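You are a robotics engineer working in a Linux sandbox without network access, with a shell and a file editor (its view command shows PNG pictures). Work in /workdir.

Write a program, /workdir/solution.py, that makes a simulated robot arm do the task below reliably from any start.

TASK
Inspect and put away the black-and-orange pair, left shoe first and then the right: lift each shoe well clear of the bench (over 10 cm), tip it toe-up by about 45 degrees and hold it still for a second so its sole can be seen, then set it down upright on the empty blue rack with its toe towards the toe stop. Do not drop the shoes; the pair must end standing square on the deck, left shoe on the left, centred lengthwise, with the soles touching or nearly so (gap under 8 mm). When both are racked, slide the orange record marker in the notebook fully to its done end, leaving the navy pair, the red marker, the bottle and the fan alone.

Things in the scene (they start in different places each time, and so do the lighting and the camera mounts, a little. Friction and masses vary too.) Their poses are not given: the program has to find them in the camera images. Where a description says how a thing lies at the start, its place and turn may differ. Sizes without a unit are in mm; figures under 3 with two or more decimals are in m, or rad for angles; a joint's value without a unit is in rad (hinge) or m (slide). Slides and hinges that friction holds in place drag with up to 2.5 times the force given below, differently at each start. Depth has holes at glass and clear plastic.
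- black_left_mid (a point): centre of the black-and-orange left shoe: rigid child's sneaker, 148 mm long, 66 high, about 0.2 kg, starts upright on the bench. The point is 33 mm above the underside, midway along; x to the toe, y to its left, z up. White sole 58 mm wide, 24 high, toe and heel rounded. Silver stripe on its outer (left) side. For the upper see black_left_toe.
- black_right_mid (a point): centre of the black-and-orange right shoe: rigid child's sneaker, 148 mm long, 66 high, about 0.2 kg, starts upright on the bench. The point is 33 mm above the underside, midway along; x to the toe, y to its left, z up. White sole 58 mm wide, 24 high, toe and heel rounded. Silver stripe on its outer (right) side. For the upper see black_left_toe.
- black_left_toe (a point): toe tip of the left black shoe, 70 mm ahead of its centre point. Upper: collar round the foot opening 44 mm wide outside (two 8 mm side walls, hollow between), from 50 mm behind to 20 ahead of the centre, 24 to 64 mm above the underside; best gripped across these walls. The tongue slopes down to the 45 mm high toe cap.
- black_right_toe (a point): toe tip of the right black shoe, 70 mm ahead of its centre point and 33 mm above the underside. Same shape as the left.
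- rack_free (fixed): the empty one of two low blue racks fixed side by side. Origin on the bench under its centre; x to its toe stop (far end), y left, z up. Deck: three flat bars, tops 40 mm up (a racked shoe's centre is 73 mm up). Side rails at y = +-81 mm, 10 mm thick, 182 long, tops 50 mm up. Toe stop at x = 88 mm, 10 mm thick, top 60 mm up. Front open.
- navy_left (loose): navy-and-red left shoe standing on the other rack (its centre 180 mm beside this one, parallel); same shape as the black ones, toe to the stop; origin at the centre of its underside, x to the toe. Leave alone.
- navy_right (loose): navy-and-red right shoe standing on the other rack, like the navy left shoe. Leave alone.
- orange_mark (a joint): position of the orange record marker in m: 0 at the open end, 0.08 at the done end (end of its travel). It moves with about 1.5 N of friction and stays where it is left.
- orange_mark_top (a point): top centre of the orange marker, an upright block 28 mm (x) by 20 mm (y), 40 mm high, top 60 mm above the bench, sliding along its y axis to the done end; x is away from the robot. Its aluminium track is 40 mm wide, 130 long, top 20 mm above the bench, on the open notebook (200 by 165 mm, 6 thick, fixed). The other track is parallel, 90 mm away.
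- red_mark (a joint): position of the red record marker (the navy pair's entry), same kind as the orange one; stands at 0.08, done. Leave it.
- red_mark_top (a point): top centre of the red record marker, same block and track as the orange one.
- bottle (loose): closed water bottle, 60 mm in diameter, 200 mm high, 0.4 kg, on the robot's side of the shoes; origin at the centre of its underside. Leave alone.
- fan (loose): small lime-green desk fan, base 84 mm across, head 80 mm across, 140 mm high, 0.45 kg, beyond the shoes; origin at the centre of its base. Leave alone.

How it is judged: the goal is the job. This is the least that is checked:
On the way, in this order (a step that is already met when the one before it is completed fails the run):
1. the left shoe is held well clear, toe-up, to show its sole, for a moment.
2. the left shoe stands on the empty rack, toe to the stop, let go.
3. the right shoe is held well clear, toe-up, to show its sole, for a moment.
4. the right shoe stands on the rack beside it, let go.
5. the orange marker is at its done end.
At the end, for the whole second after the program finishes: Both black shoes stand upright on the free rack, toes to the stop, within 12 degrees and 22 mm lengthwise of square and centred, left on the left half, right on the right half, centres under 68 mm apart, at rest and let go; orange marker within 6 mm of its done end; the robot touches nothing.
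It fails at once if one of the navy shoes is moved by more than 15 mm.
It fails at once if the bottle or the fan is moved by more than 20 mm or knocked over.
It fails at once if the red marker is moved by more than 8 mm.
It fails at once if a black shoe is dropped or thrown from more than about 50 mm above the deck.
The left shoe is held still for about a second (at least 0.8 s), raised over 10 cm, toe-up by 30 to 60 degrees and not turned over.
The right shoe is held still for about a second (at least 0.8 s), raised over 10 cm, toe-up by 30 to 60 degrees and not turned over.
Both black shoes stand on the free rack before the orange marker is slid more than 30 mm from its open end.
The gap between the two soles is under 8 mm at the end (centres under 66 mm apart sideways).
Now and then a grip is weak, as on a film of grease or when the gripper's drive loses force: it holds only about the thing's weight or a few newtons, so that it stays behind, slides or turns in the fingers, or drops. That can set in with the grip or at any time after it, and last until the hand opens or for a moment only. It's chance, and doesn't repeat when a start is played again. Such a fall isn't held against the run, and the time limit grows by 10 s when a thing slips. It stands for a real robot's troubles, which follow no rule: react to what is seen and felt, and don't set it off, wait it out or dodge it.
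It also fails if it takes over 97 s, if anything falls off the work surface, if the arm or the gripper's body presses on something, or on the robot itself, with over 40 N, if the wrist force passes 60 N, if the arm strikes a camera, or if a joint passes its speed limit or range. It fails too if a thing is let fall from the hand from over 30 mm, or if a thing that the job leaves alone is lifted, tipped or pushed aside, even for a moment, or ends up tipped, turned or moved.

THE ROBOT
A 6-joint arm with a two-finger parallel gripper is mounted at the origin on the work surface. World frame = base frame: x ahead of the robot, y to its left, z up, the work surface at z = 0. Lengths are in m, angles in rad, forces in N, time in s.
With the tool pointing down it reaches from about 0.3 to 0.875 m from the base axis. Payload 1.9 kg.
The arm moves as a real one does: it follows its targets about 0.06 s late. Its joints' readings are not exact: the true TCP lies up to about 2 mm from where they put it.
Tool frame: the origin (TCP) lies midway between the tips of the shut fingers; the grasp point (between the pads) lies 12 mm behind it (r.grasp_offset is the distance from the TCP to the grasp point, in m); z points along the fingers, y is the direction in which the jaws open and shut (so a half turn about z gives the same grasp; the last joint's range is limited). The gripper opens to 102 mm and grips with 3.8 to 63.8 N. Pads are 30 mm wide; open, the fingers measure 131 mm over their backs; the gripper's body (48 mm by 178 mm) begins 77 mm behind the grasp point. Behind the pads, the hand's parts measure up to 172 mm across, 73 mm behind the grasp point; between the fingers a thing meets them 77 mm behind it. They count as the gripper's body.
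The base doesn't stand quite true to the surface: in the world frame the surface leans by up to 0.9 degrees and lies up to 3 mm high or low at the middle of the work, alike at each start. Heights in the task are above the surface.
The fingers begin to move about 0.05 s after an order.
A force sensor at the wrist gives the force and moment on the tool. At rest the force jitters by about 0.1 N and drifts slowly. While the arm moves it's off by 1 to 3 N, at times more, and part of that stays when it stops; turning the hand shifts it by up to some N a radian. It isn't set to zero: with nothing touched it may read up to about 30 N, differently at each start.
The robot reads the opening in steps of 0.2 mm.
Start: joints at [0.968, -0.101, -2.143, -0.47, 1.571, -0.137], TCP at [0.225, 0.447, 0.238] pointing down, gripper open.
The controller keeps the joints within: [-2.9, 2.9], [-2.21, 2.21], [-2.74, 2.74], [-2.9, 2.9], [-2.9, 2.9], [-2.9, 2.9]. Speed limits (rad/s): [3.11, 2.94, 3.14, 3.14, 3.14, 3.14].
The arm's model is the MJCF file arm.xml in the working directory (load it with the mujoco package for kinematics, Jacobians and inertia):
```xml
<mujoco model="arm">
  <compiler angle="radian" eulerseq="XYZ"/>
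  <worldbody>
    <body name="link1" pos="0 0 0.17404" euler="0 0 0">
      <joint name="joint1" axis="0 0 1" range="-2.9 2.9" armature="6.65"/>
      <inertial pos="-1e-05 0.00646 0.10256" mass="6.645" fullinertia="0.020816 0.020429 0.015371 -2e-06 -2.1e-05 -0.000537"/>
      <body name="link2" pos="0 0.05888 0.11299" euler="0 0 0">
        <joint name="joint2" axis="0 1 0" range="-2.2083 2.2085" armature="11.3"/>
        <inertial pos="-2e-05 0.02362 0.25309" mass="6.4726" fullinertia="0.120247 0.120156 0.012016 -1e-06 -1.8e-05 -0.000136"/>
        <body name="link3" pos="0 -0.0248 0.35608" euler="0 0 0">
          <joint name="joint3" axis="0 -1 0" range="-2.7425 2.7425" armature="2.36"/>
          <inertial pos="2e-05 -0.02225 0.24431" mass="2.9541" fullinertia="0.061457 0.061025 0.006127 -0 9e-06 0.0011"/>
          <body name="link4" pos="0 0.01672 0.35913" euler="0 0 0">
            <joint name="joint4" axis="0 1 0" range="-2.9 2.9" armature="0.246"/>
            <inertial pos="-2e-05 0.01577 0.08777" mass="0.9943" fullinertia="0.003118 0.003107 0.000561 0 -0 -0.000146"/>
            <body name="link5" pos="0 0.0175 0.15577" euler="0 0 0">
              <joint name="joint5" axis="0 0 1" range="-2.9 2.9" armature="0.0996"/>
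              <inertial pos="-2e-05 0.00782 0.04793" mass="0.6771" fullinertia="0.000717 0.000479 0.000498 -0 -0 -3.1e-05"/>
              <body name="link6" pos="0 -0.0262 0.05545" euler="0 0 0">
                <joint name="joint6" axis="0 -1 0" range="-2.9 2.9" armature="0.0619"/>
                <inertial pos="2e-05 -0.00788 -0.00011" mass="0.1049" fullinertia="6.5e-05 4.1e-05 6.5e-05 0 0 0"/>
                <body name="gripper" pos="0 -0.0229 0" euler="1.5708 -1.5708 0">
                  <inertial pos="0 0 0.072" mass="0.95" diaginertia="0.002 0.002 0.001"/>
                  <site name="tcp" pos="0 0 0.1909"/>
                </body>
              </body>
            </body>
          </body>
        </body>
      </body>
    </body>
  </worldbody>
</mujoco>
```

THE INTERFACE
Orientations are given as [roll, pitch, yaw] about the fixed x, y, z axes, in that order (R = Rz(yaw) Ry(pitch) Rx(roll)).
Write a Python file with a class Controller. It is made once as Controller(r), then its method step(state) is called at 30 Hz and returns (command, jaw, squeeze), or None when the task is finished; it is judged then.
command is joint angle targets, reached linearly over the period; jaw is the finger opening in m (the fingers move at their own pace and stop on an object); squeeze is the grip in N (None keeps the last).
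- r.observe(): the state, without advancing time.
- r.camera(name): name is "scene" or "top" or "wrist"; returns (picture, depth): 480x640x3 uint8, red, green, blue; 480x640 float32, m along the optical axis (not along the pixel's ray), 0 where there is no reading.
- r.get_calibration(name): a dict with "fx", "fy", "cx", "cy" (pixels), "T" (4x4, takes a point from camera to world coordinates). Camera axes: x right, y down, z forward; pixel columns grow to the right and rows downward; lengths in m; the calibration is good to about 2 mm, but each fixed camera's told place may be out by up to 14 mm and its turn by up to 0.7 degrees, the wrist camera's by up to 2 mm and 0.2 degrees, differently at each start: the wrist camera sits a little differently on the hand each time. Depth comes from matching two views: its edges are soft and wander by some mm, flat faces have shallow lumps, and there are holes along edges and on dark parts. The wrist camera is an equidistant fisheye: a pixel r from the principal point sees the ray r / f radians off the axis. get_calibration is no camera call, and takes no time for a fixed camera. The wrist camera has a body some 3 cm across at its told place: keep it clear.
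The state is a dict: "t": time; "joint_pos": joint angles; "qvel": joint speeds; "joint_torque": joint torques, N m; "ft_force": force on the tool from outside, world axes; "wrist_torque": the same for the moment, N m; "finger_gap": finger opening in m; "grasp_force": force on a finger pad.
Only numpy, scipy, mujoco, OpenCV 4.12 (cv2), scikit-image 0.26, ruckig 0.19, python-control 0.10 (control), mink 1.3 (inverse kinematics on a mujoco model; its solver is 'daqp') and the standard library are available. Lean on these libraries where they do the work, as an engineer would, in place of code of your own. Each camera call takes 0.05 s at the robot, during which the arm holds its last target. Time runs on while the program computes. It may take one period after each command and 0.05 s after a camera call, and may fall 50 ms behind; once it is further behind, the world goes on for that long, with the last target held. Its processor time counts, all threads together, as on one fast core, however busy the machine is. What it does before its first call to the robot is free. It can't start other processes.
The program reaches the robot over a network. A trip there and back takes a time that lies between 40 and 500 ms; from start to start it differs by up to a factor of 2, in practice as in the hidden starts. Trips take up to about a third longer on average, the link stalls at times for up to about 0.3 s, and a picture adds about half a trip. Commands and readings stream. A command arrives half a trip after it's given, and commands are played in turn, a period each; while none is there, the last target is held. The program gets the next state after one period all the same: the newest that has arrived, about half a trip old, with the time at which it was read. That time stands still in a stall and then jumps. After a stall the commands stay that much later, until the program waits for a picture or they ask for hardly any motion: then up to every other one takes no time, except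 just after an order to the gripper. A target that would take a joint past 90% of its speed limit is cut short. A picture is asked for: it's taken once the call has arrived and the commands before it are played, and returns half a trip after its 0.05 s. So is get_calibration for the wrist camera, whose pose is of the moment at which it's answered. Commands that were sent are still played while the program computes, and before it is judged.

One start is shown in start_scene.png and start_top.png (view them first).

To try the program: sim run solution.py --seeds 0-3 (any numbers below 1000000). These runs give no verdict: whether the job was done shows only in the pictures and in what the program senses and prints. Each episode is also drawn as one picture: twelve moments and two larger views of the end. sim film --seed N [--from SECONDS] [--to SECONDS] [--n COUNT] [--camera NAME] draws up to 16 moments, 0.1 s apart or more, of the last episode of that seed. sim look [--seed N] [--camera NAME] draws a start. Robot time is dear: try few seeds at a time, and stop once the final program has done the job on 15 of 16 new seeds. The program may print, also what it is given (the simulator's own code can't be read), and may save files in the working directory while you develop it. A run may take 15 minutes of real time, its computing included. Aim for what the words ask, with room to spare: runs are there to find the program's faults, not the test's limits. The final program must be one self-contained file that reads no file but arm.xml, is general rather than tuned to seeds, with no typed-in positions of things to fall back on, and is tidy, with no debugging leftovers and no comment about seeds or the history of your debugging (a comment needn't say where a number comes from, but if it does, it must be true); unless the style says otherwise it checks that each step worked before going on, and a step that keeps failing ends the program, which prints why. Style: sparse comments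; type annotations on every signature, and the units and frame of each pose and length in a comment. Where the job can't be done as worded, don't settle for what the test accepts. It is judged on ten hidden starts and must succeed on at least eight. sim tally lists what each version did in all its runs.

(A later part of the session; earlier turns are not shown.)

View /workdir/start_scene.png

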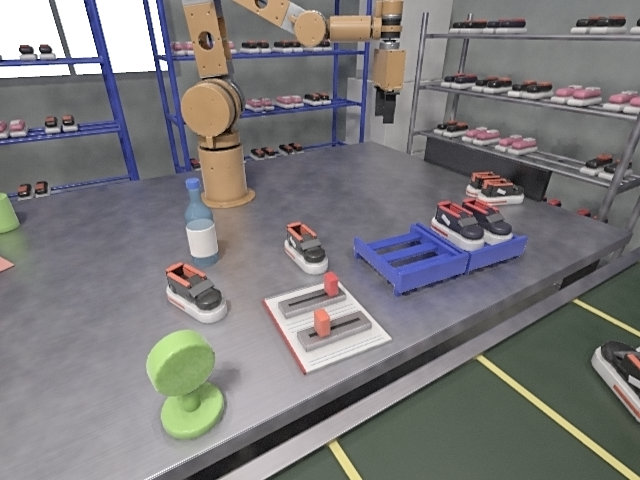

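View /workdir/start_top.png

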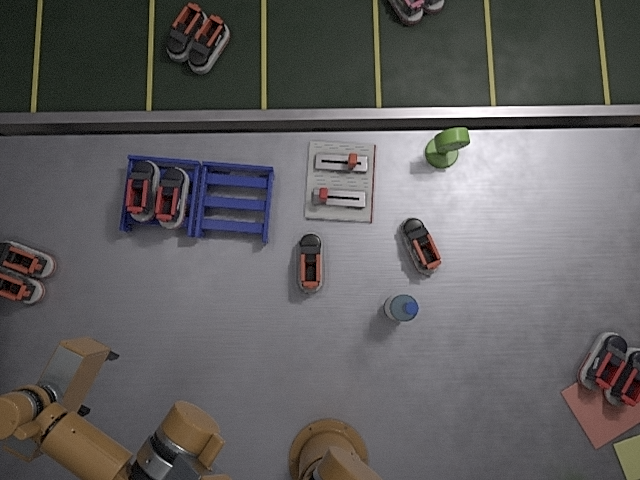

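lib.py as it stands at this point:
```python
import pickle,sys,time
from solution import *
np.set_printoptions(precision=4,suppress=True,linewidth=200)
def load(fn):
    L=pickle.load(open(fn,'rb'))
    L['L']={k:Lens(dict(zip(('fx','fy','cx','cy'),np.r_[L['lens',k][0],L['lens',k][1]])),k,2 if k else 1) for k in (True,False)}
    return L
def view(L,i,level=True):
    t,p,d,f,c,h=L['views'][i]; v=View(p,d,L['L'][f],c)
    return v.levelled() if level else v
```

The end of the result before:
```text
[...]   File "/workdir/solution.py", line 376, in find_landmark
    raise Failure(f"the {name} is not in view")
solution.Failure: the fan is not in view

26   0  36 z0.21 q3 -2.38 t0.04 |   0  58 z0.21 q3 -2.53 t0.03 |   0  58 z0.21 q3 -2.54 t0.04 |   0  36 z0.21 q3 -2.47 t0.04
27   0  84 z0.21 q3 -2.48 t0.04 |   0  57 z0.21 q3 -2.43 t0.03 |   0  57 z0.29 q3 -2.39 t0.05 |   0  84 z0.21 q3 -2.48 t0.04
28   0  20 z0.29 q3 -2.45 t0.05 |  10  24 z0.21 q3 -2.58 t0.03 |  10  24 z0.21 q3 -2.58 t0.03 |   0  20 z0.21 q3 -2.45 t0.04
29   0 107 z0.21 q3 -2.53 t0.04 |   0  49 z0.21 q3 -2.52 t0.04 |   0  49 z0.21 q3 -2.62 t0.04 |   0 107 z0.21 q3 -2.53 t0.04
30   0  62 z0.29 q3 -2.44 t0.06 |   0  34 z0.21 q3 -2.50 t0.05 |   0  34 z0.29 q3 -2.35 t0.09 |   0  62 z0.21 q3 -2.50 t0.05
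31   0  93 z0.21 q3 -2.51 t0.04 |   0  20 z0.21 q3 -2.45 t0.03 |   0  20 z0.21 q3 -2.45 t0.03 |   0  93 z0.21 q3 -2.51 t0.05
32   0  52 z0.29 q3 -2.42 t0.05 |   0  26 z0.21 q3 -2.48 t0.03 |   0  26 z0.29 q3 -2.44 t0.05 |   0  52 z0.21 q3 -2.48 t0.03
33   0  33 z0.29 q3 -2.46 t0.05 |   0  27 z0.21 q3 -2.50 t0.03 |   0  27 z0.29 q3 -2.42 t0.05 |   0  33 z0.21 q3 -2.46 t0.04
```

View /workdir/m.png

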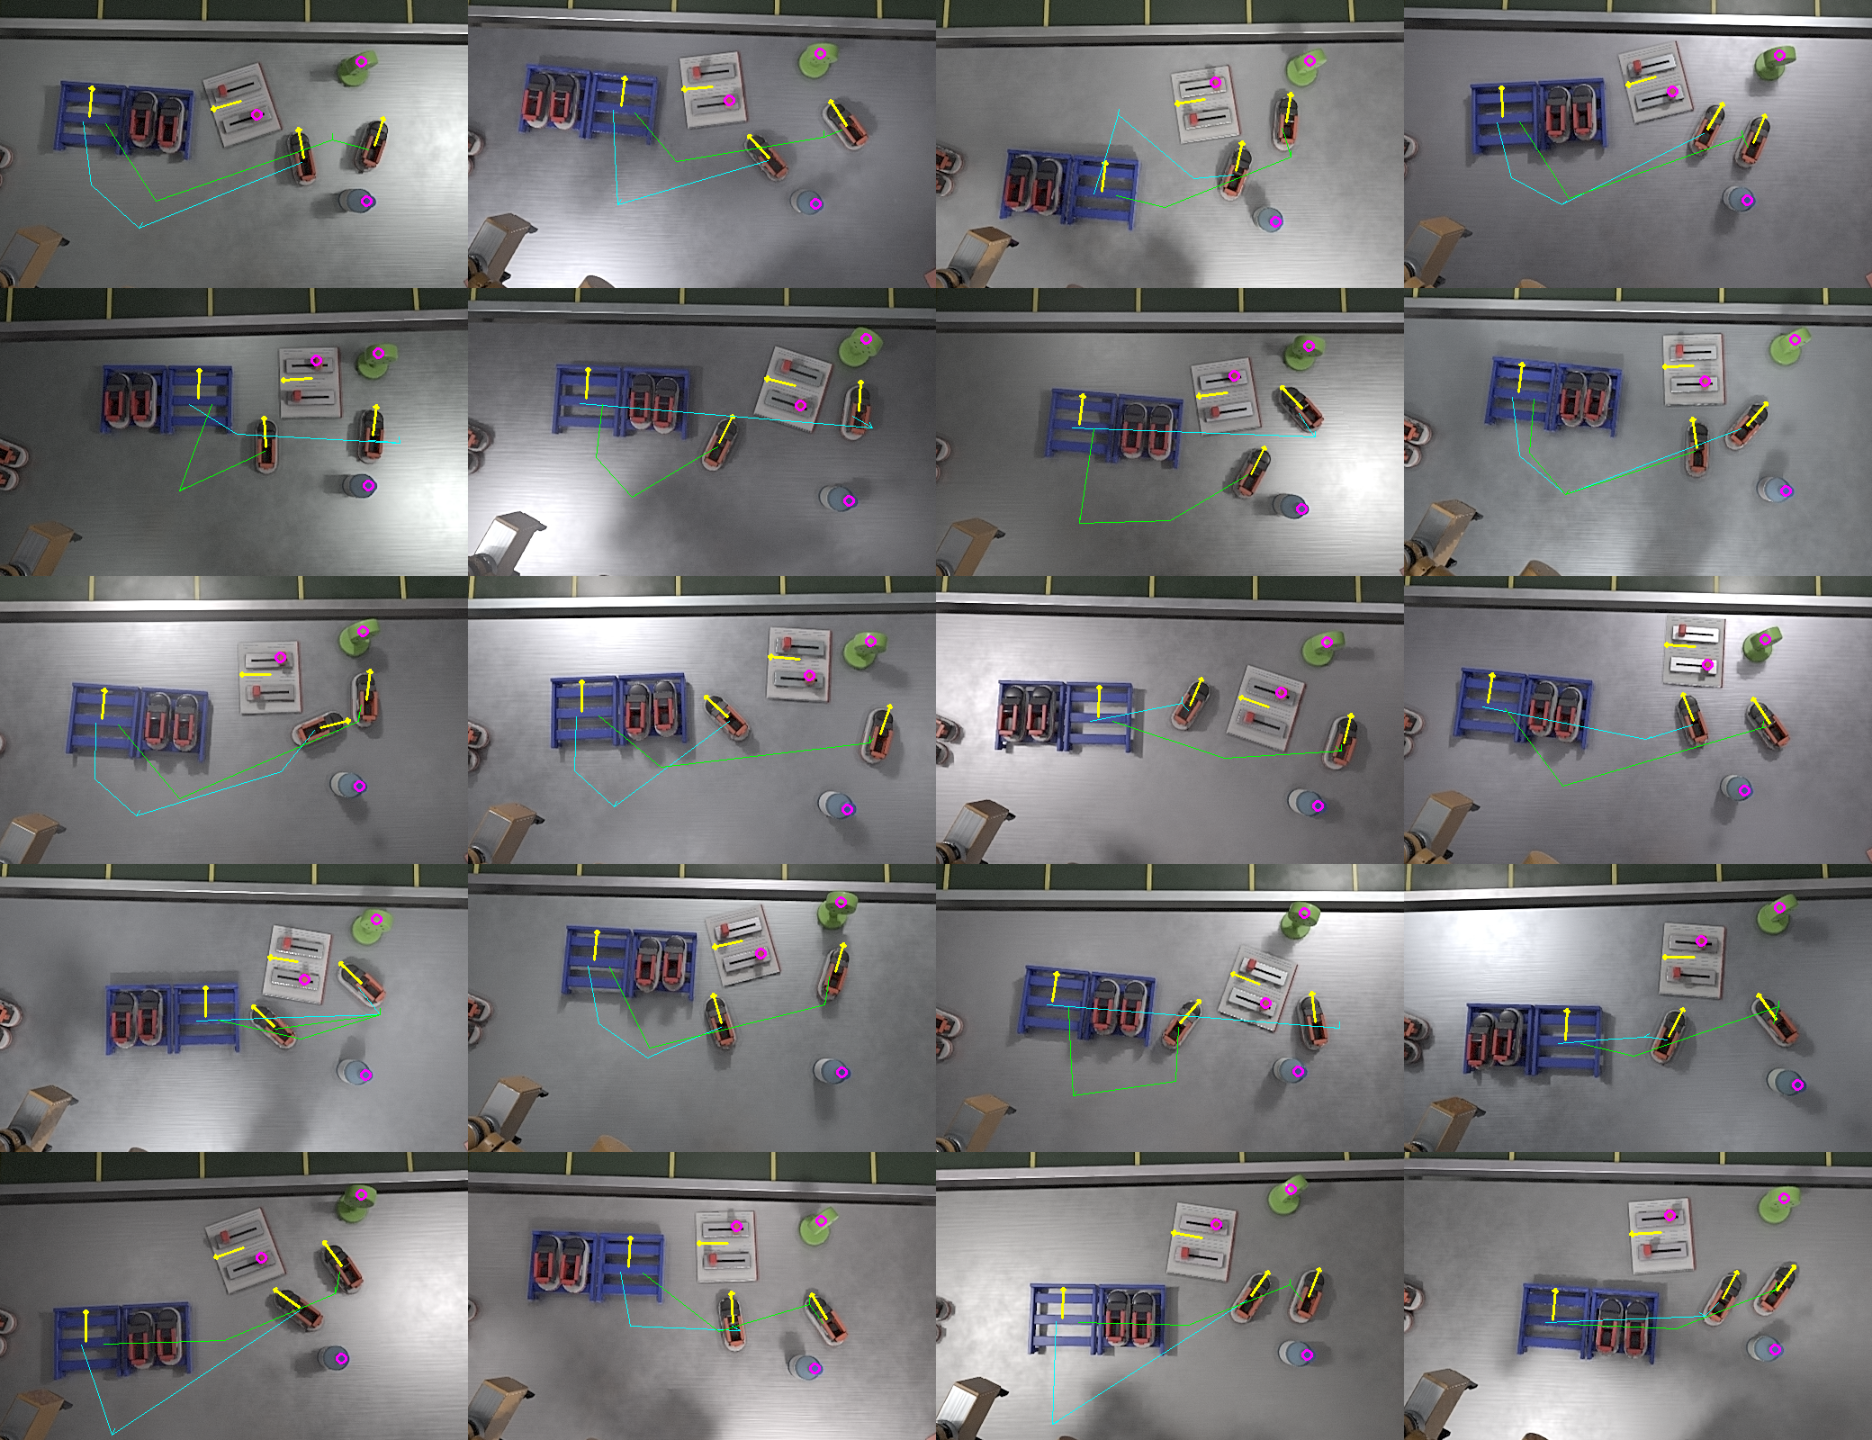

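```bash
cd /workdir; cat > t5.py <<'E'
from lib import *
import glob
exec(open('t4.py').read().split('ims=[]')[0])
ims=[]
for k,f in enumerate(sorted(glob.glob('data/s_*'))):
    r=R(pickle.load(open(f,'rb'))); a=Arm(r); top=a.top_view()
    o=[k+10]
    for m in (top.between(.17,.22)&top.near([.45,-.15],.3),top.between(.08,.16)&top.near([.75,-.3],.2),top.between(.03,.065)&top.near([.5,.35],.2)):
        o+=[m.sum(),np.percentile(top.hsv[m],[15,50,85],axis=0).T.astype(int).tolist() if m.any() else None]
    print(*o,np.array(find_markers(top))[:,:2].ravel())
    if k+10 in (12,17,20,25):
        im=top.picture[...,::-1].copy(); im2=im*0
        for col,m in (((90,90,90),top.between(.025,.25)),((255,100,0),top.coloured(*BLUE)&top.between(.025,.25)),((0,255,0),top.coloured(*GREEN)&top.between(.025,.25))):
            p=top.lens.pixels(to_frame(top.camera,top.points[m])).round().astype(int); im2[p[:,1],p[:,0]]=col
        ims.append(np.hstack([im,im2])[80:400])
cv2.imwrite('m.png',np.vstack(ims))
E
python t5.py
```

View /workdir/m.png

```text
10 55 [[112, 113, 113], [105, 111, 117], [82, 119, 125]] 321 [[43, 44, 44], [97, 110, 118], [87, 127, 147]] 3122 [[117, 117, 117], [107, 126, 139], [59, 89, 105]] [0.5713 0.0025 0.6334 0.0947]
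11 77 [[112, 113, 113], [99, 112, 117], [128, 138, 141]] 320 [[43, 44, 44], [102, 110, 115], [139, 152, 160]] 3114 [[117, 117, 118], [103, 128, 139], [100, 125, 140]] [ 0.5981 -0.0209  0.6737  0.0692]
12 76 [[111, 112, 112], [93, 111, 117], [110, 118, 121]] 393 [[44, 44, 45], [94, 106, 112], [103, 119, 133]] 2556 [[115, 116, 117], [44, 96, 120], [82, 111, 129]] [ 0.6129 -0.1662  0.7126 -0.1012]
13 88 [[111, 112, 112], [101, 123, 131], [158, 180, 187]] 284 [[43, 43, 44], [104, 112, 115], [159, 169, 174]] 2826 [[116, 117, 118], [90, 132, 146], [80, 108, 137]] [ 0.6679 -0.0413  0.572   0.021 ]
14 77 [[112, 112, 112], [104, 135, 142], [120, 134, 140]] 298 [[44, 44, 44], [92, 103, 113], [108, 147, 165]] 3433 [[117, 117, 118], [111, 128, 139], [74, 113, 132]] [ 0.6199 -0.0107  0.6859  0.085 ]
15 70 [[112, 113, 114], [87, 98, 104], [91, 116, 127]] 365 [[44, 44, 45], [97, 110, 122], [87, 104, 129]] 1841 [[116, 117, 118], [81, 136, 151], [64, 87, 101]] [ 0.6946 -0.1449  0.5972 -0.0903]
16 74 [[112, 113, 113], [97, 112, 117], [106, 115, 117]] 445 [[44, 44, 44], [102, 110, 116], [114, 121, 129]] 3090 [[117, 117, 118], [101, 117, 133], [88, 118, 133]] [ 0.5625 -0.1648  0.67   -0.1296]
17 82 [[113, 113, 114], [86, 103, 113], [120, 144, 150]] 296 [[43, 44, 44], [53, 68, 83], [117, 137, 172]] 3472 [[117, 117, 119], [83, 110, 125], [83, 110, 124]] [ 0.6319 -0.02    0.6968  0.0777]
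18 80 [[112, 114, 114], [88, 93, 98], [98, 128, 132]] 361 [[43, 44, 44], [94, 106, 116], [92, 119, 147]] 2525 [[117, 117, 118], [101, 123, 137], [71, 99, 111]] [ 0.6694 -0.1006  0.5657 -0.0478]
19 81 [[111, 111, 111], [137, 145, 151], [141, 169, 173]] 270 [[44, 44, 44], [102, 109, 116], [163, 177, 181]] 3115 [[116, 116, 117], [107, 133, 146], [96, 115, 138]] [ 0.6242 -0.0953  0.7125 -0.0206]
20 66 [[115, 115, 115], [58, 74, 80], [131, 148, 155]] 267 [[43, 44, 44], [100, 110, 115], [121, 136, 139]] 2839 [[117, 117, 118], [117, 136, 149], [86, 109, 121]] [ 0.5591 -0.077   0.6553 -0.0145]
21 94 [[112, 112, 112], [103, 126, 131], [116, 123, 126]] 313 [[43, 44, 44], [102, 108, 115], [108, 148, 161]] 3228 [[117, 117, 118], [80, 108, 121], [95, 127, 143]] [ 0.6805 -0.0731  0.5926 -0.0046]
22 88 [[112, 112, 113], [111, 139, 143], [131, 137, 139]] 374 [[43, 43, 44], [79, 101, 112], [108, 152, 167]] 3009 [[117, 117, 118], [104, 123, 135], [95, 134, 154]] [ 0.6046 -0.2046  0.6953 -0.1519]
23 74 [[112, 113, 113], [95, 130, 141], [109, 113, 115]] 281 [[43, 43, 43], [91, 104, 113], [106, 142, 156]] 3389 [[117, 118, 121], [61, 100, 120], [73, 129, 150]] [ 0.5776 -0.1904  0.5126 -0.1074]
24 73 [[112, 112, 112], [109, 131, 137], [125, 139, 145]] 250 [[44, 44, 44], [90, 103, 113], [112, 145, 169]] 3349 [[117, 117, 118], [106, 123, 141], [90, 118, 136]] [ 0.6346 -0.1277  0.7289 -0.0574]
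25 56 [[113, 113, 114], [83, 108, 117], [113, 136, 142]] 291 [[45, 45, 46], [38, 54, 65], [138, 166, 193]] 3014 [[117, 118, 119], [92, 107, 121], [91, 128, 149]] [ 0.5791 -0.0988  0.6699 -0.0167]
26 85 [[112, 113, 113], [96, 111, 116], [139, 156, 163]] 403 [[44, 44, 44], [98, 105, 110], [152, 165, 171]] 2068 [[117, 117, 118], [87, 119, 138], [90, 108, 128]] [ 0.5582 -0.1122  0.6586 -0.0612]
27 85 [[112, 113, 113], [107, 137, 143], [109, 121, 126]] 312 [[43, 43, 44], [102, 109, 118], [87, 136, 160]] 2609 [[117, 117, 117], [109, 129, 138], [95, 117, 133]] [ 0.64   -0.0627  0.7076  0.0379]
28 64 [[111, 112, 113], [94, 128, 134], [116, 128, 135]] 321 [[43, 44, 44], [92, 106, 114], [92, 153, 173]] 2943 [[117, 117, 118], [106, 123, 136], [81, 116, 134]] [ 0.5288 -0.157   0.6357 -0.1201]
29 96 [[112, 113, 113], [108, 135, 138], [104, 109, 112]] 306 [[44, 44, 44], [107, 112, 118], [125, 135, 144]] 3262 [[116, 117, 117], [112, 133, 147], [74, 113, 129]] [ 0.684  -0.0809  0.6017 -0.0159]
30 92 [[112, 113, 113], [95, 112, 120], [96, 114, 119]] 339 [[43, 43, 43], [81, 104, 114], [80, 113, 145]] 3074 [[117, 118, 120], [88, 120, 141], [55, 84, 98]] [ 0.6043 -0.0089  0.6626  0.0897]
31 81 [[112, 113, 113], [98, 122, 133], [143, 165, 175]] 264 [[43, 43, 43], [106, 110, 114], [159, 167, 171]] 2869 [[116, 117, 119], [95, 133, 148], [97, 131, 148]] [ 0.7138 -0.0405  0.6247  0.0245]
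32 75 [[112, 112, 112], [100, 131, 136], [127, 132, 135]] 333 [[43, 43, 44], [97, 110, 117], [134, 155, 168]] 3021 [[117, 118, 118], [59, 89, 111], [97, 152, 171]] [ 0.6719 -0.0476  0.595   0.0353]
33 103 [[112, 112, 113], [107, 120, 125], [141, 157, 161]] 335 [[43, 44, 44], [103, 110, 116], [146, 160, 169]] 2362 [[117, 117, 117], [111, 129, 138], [99, 119, 141]] [0.6963 0.0043 0.6045 0.0669]
```

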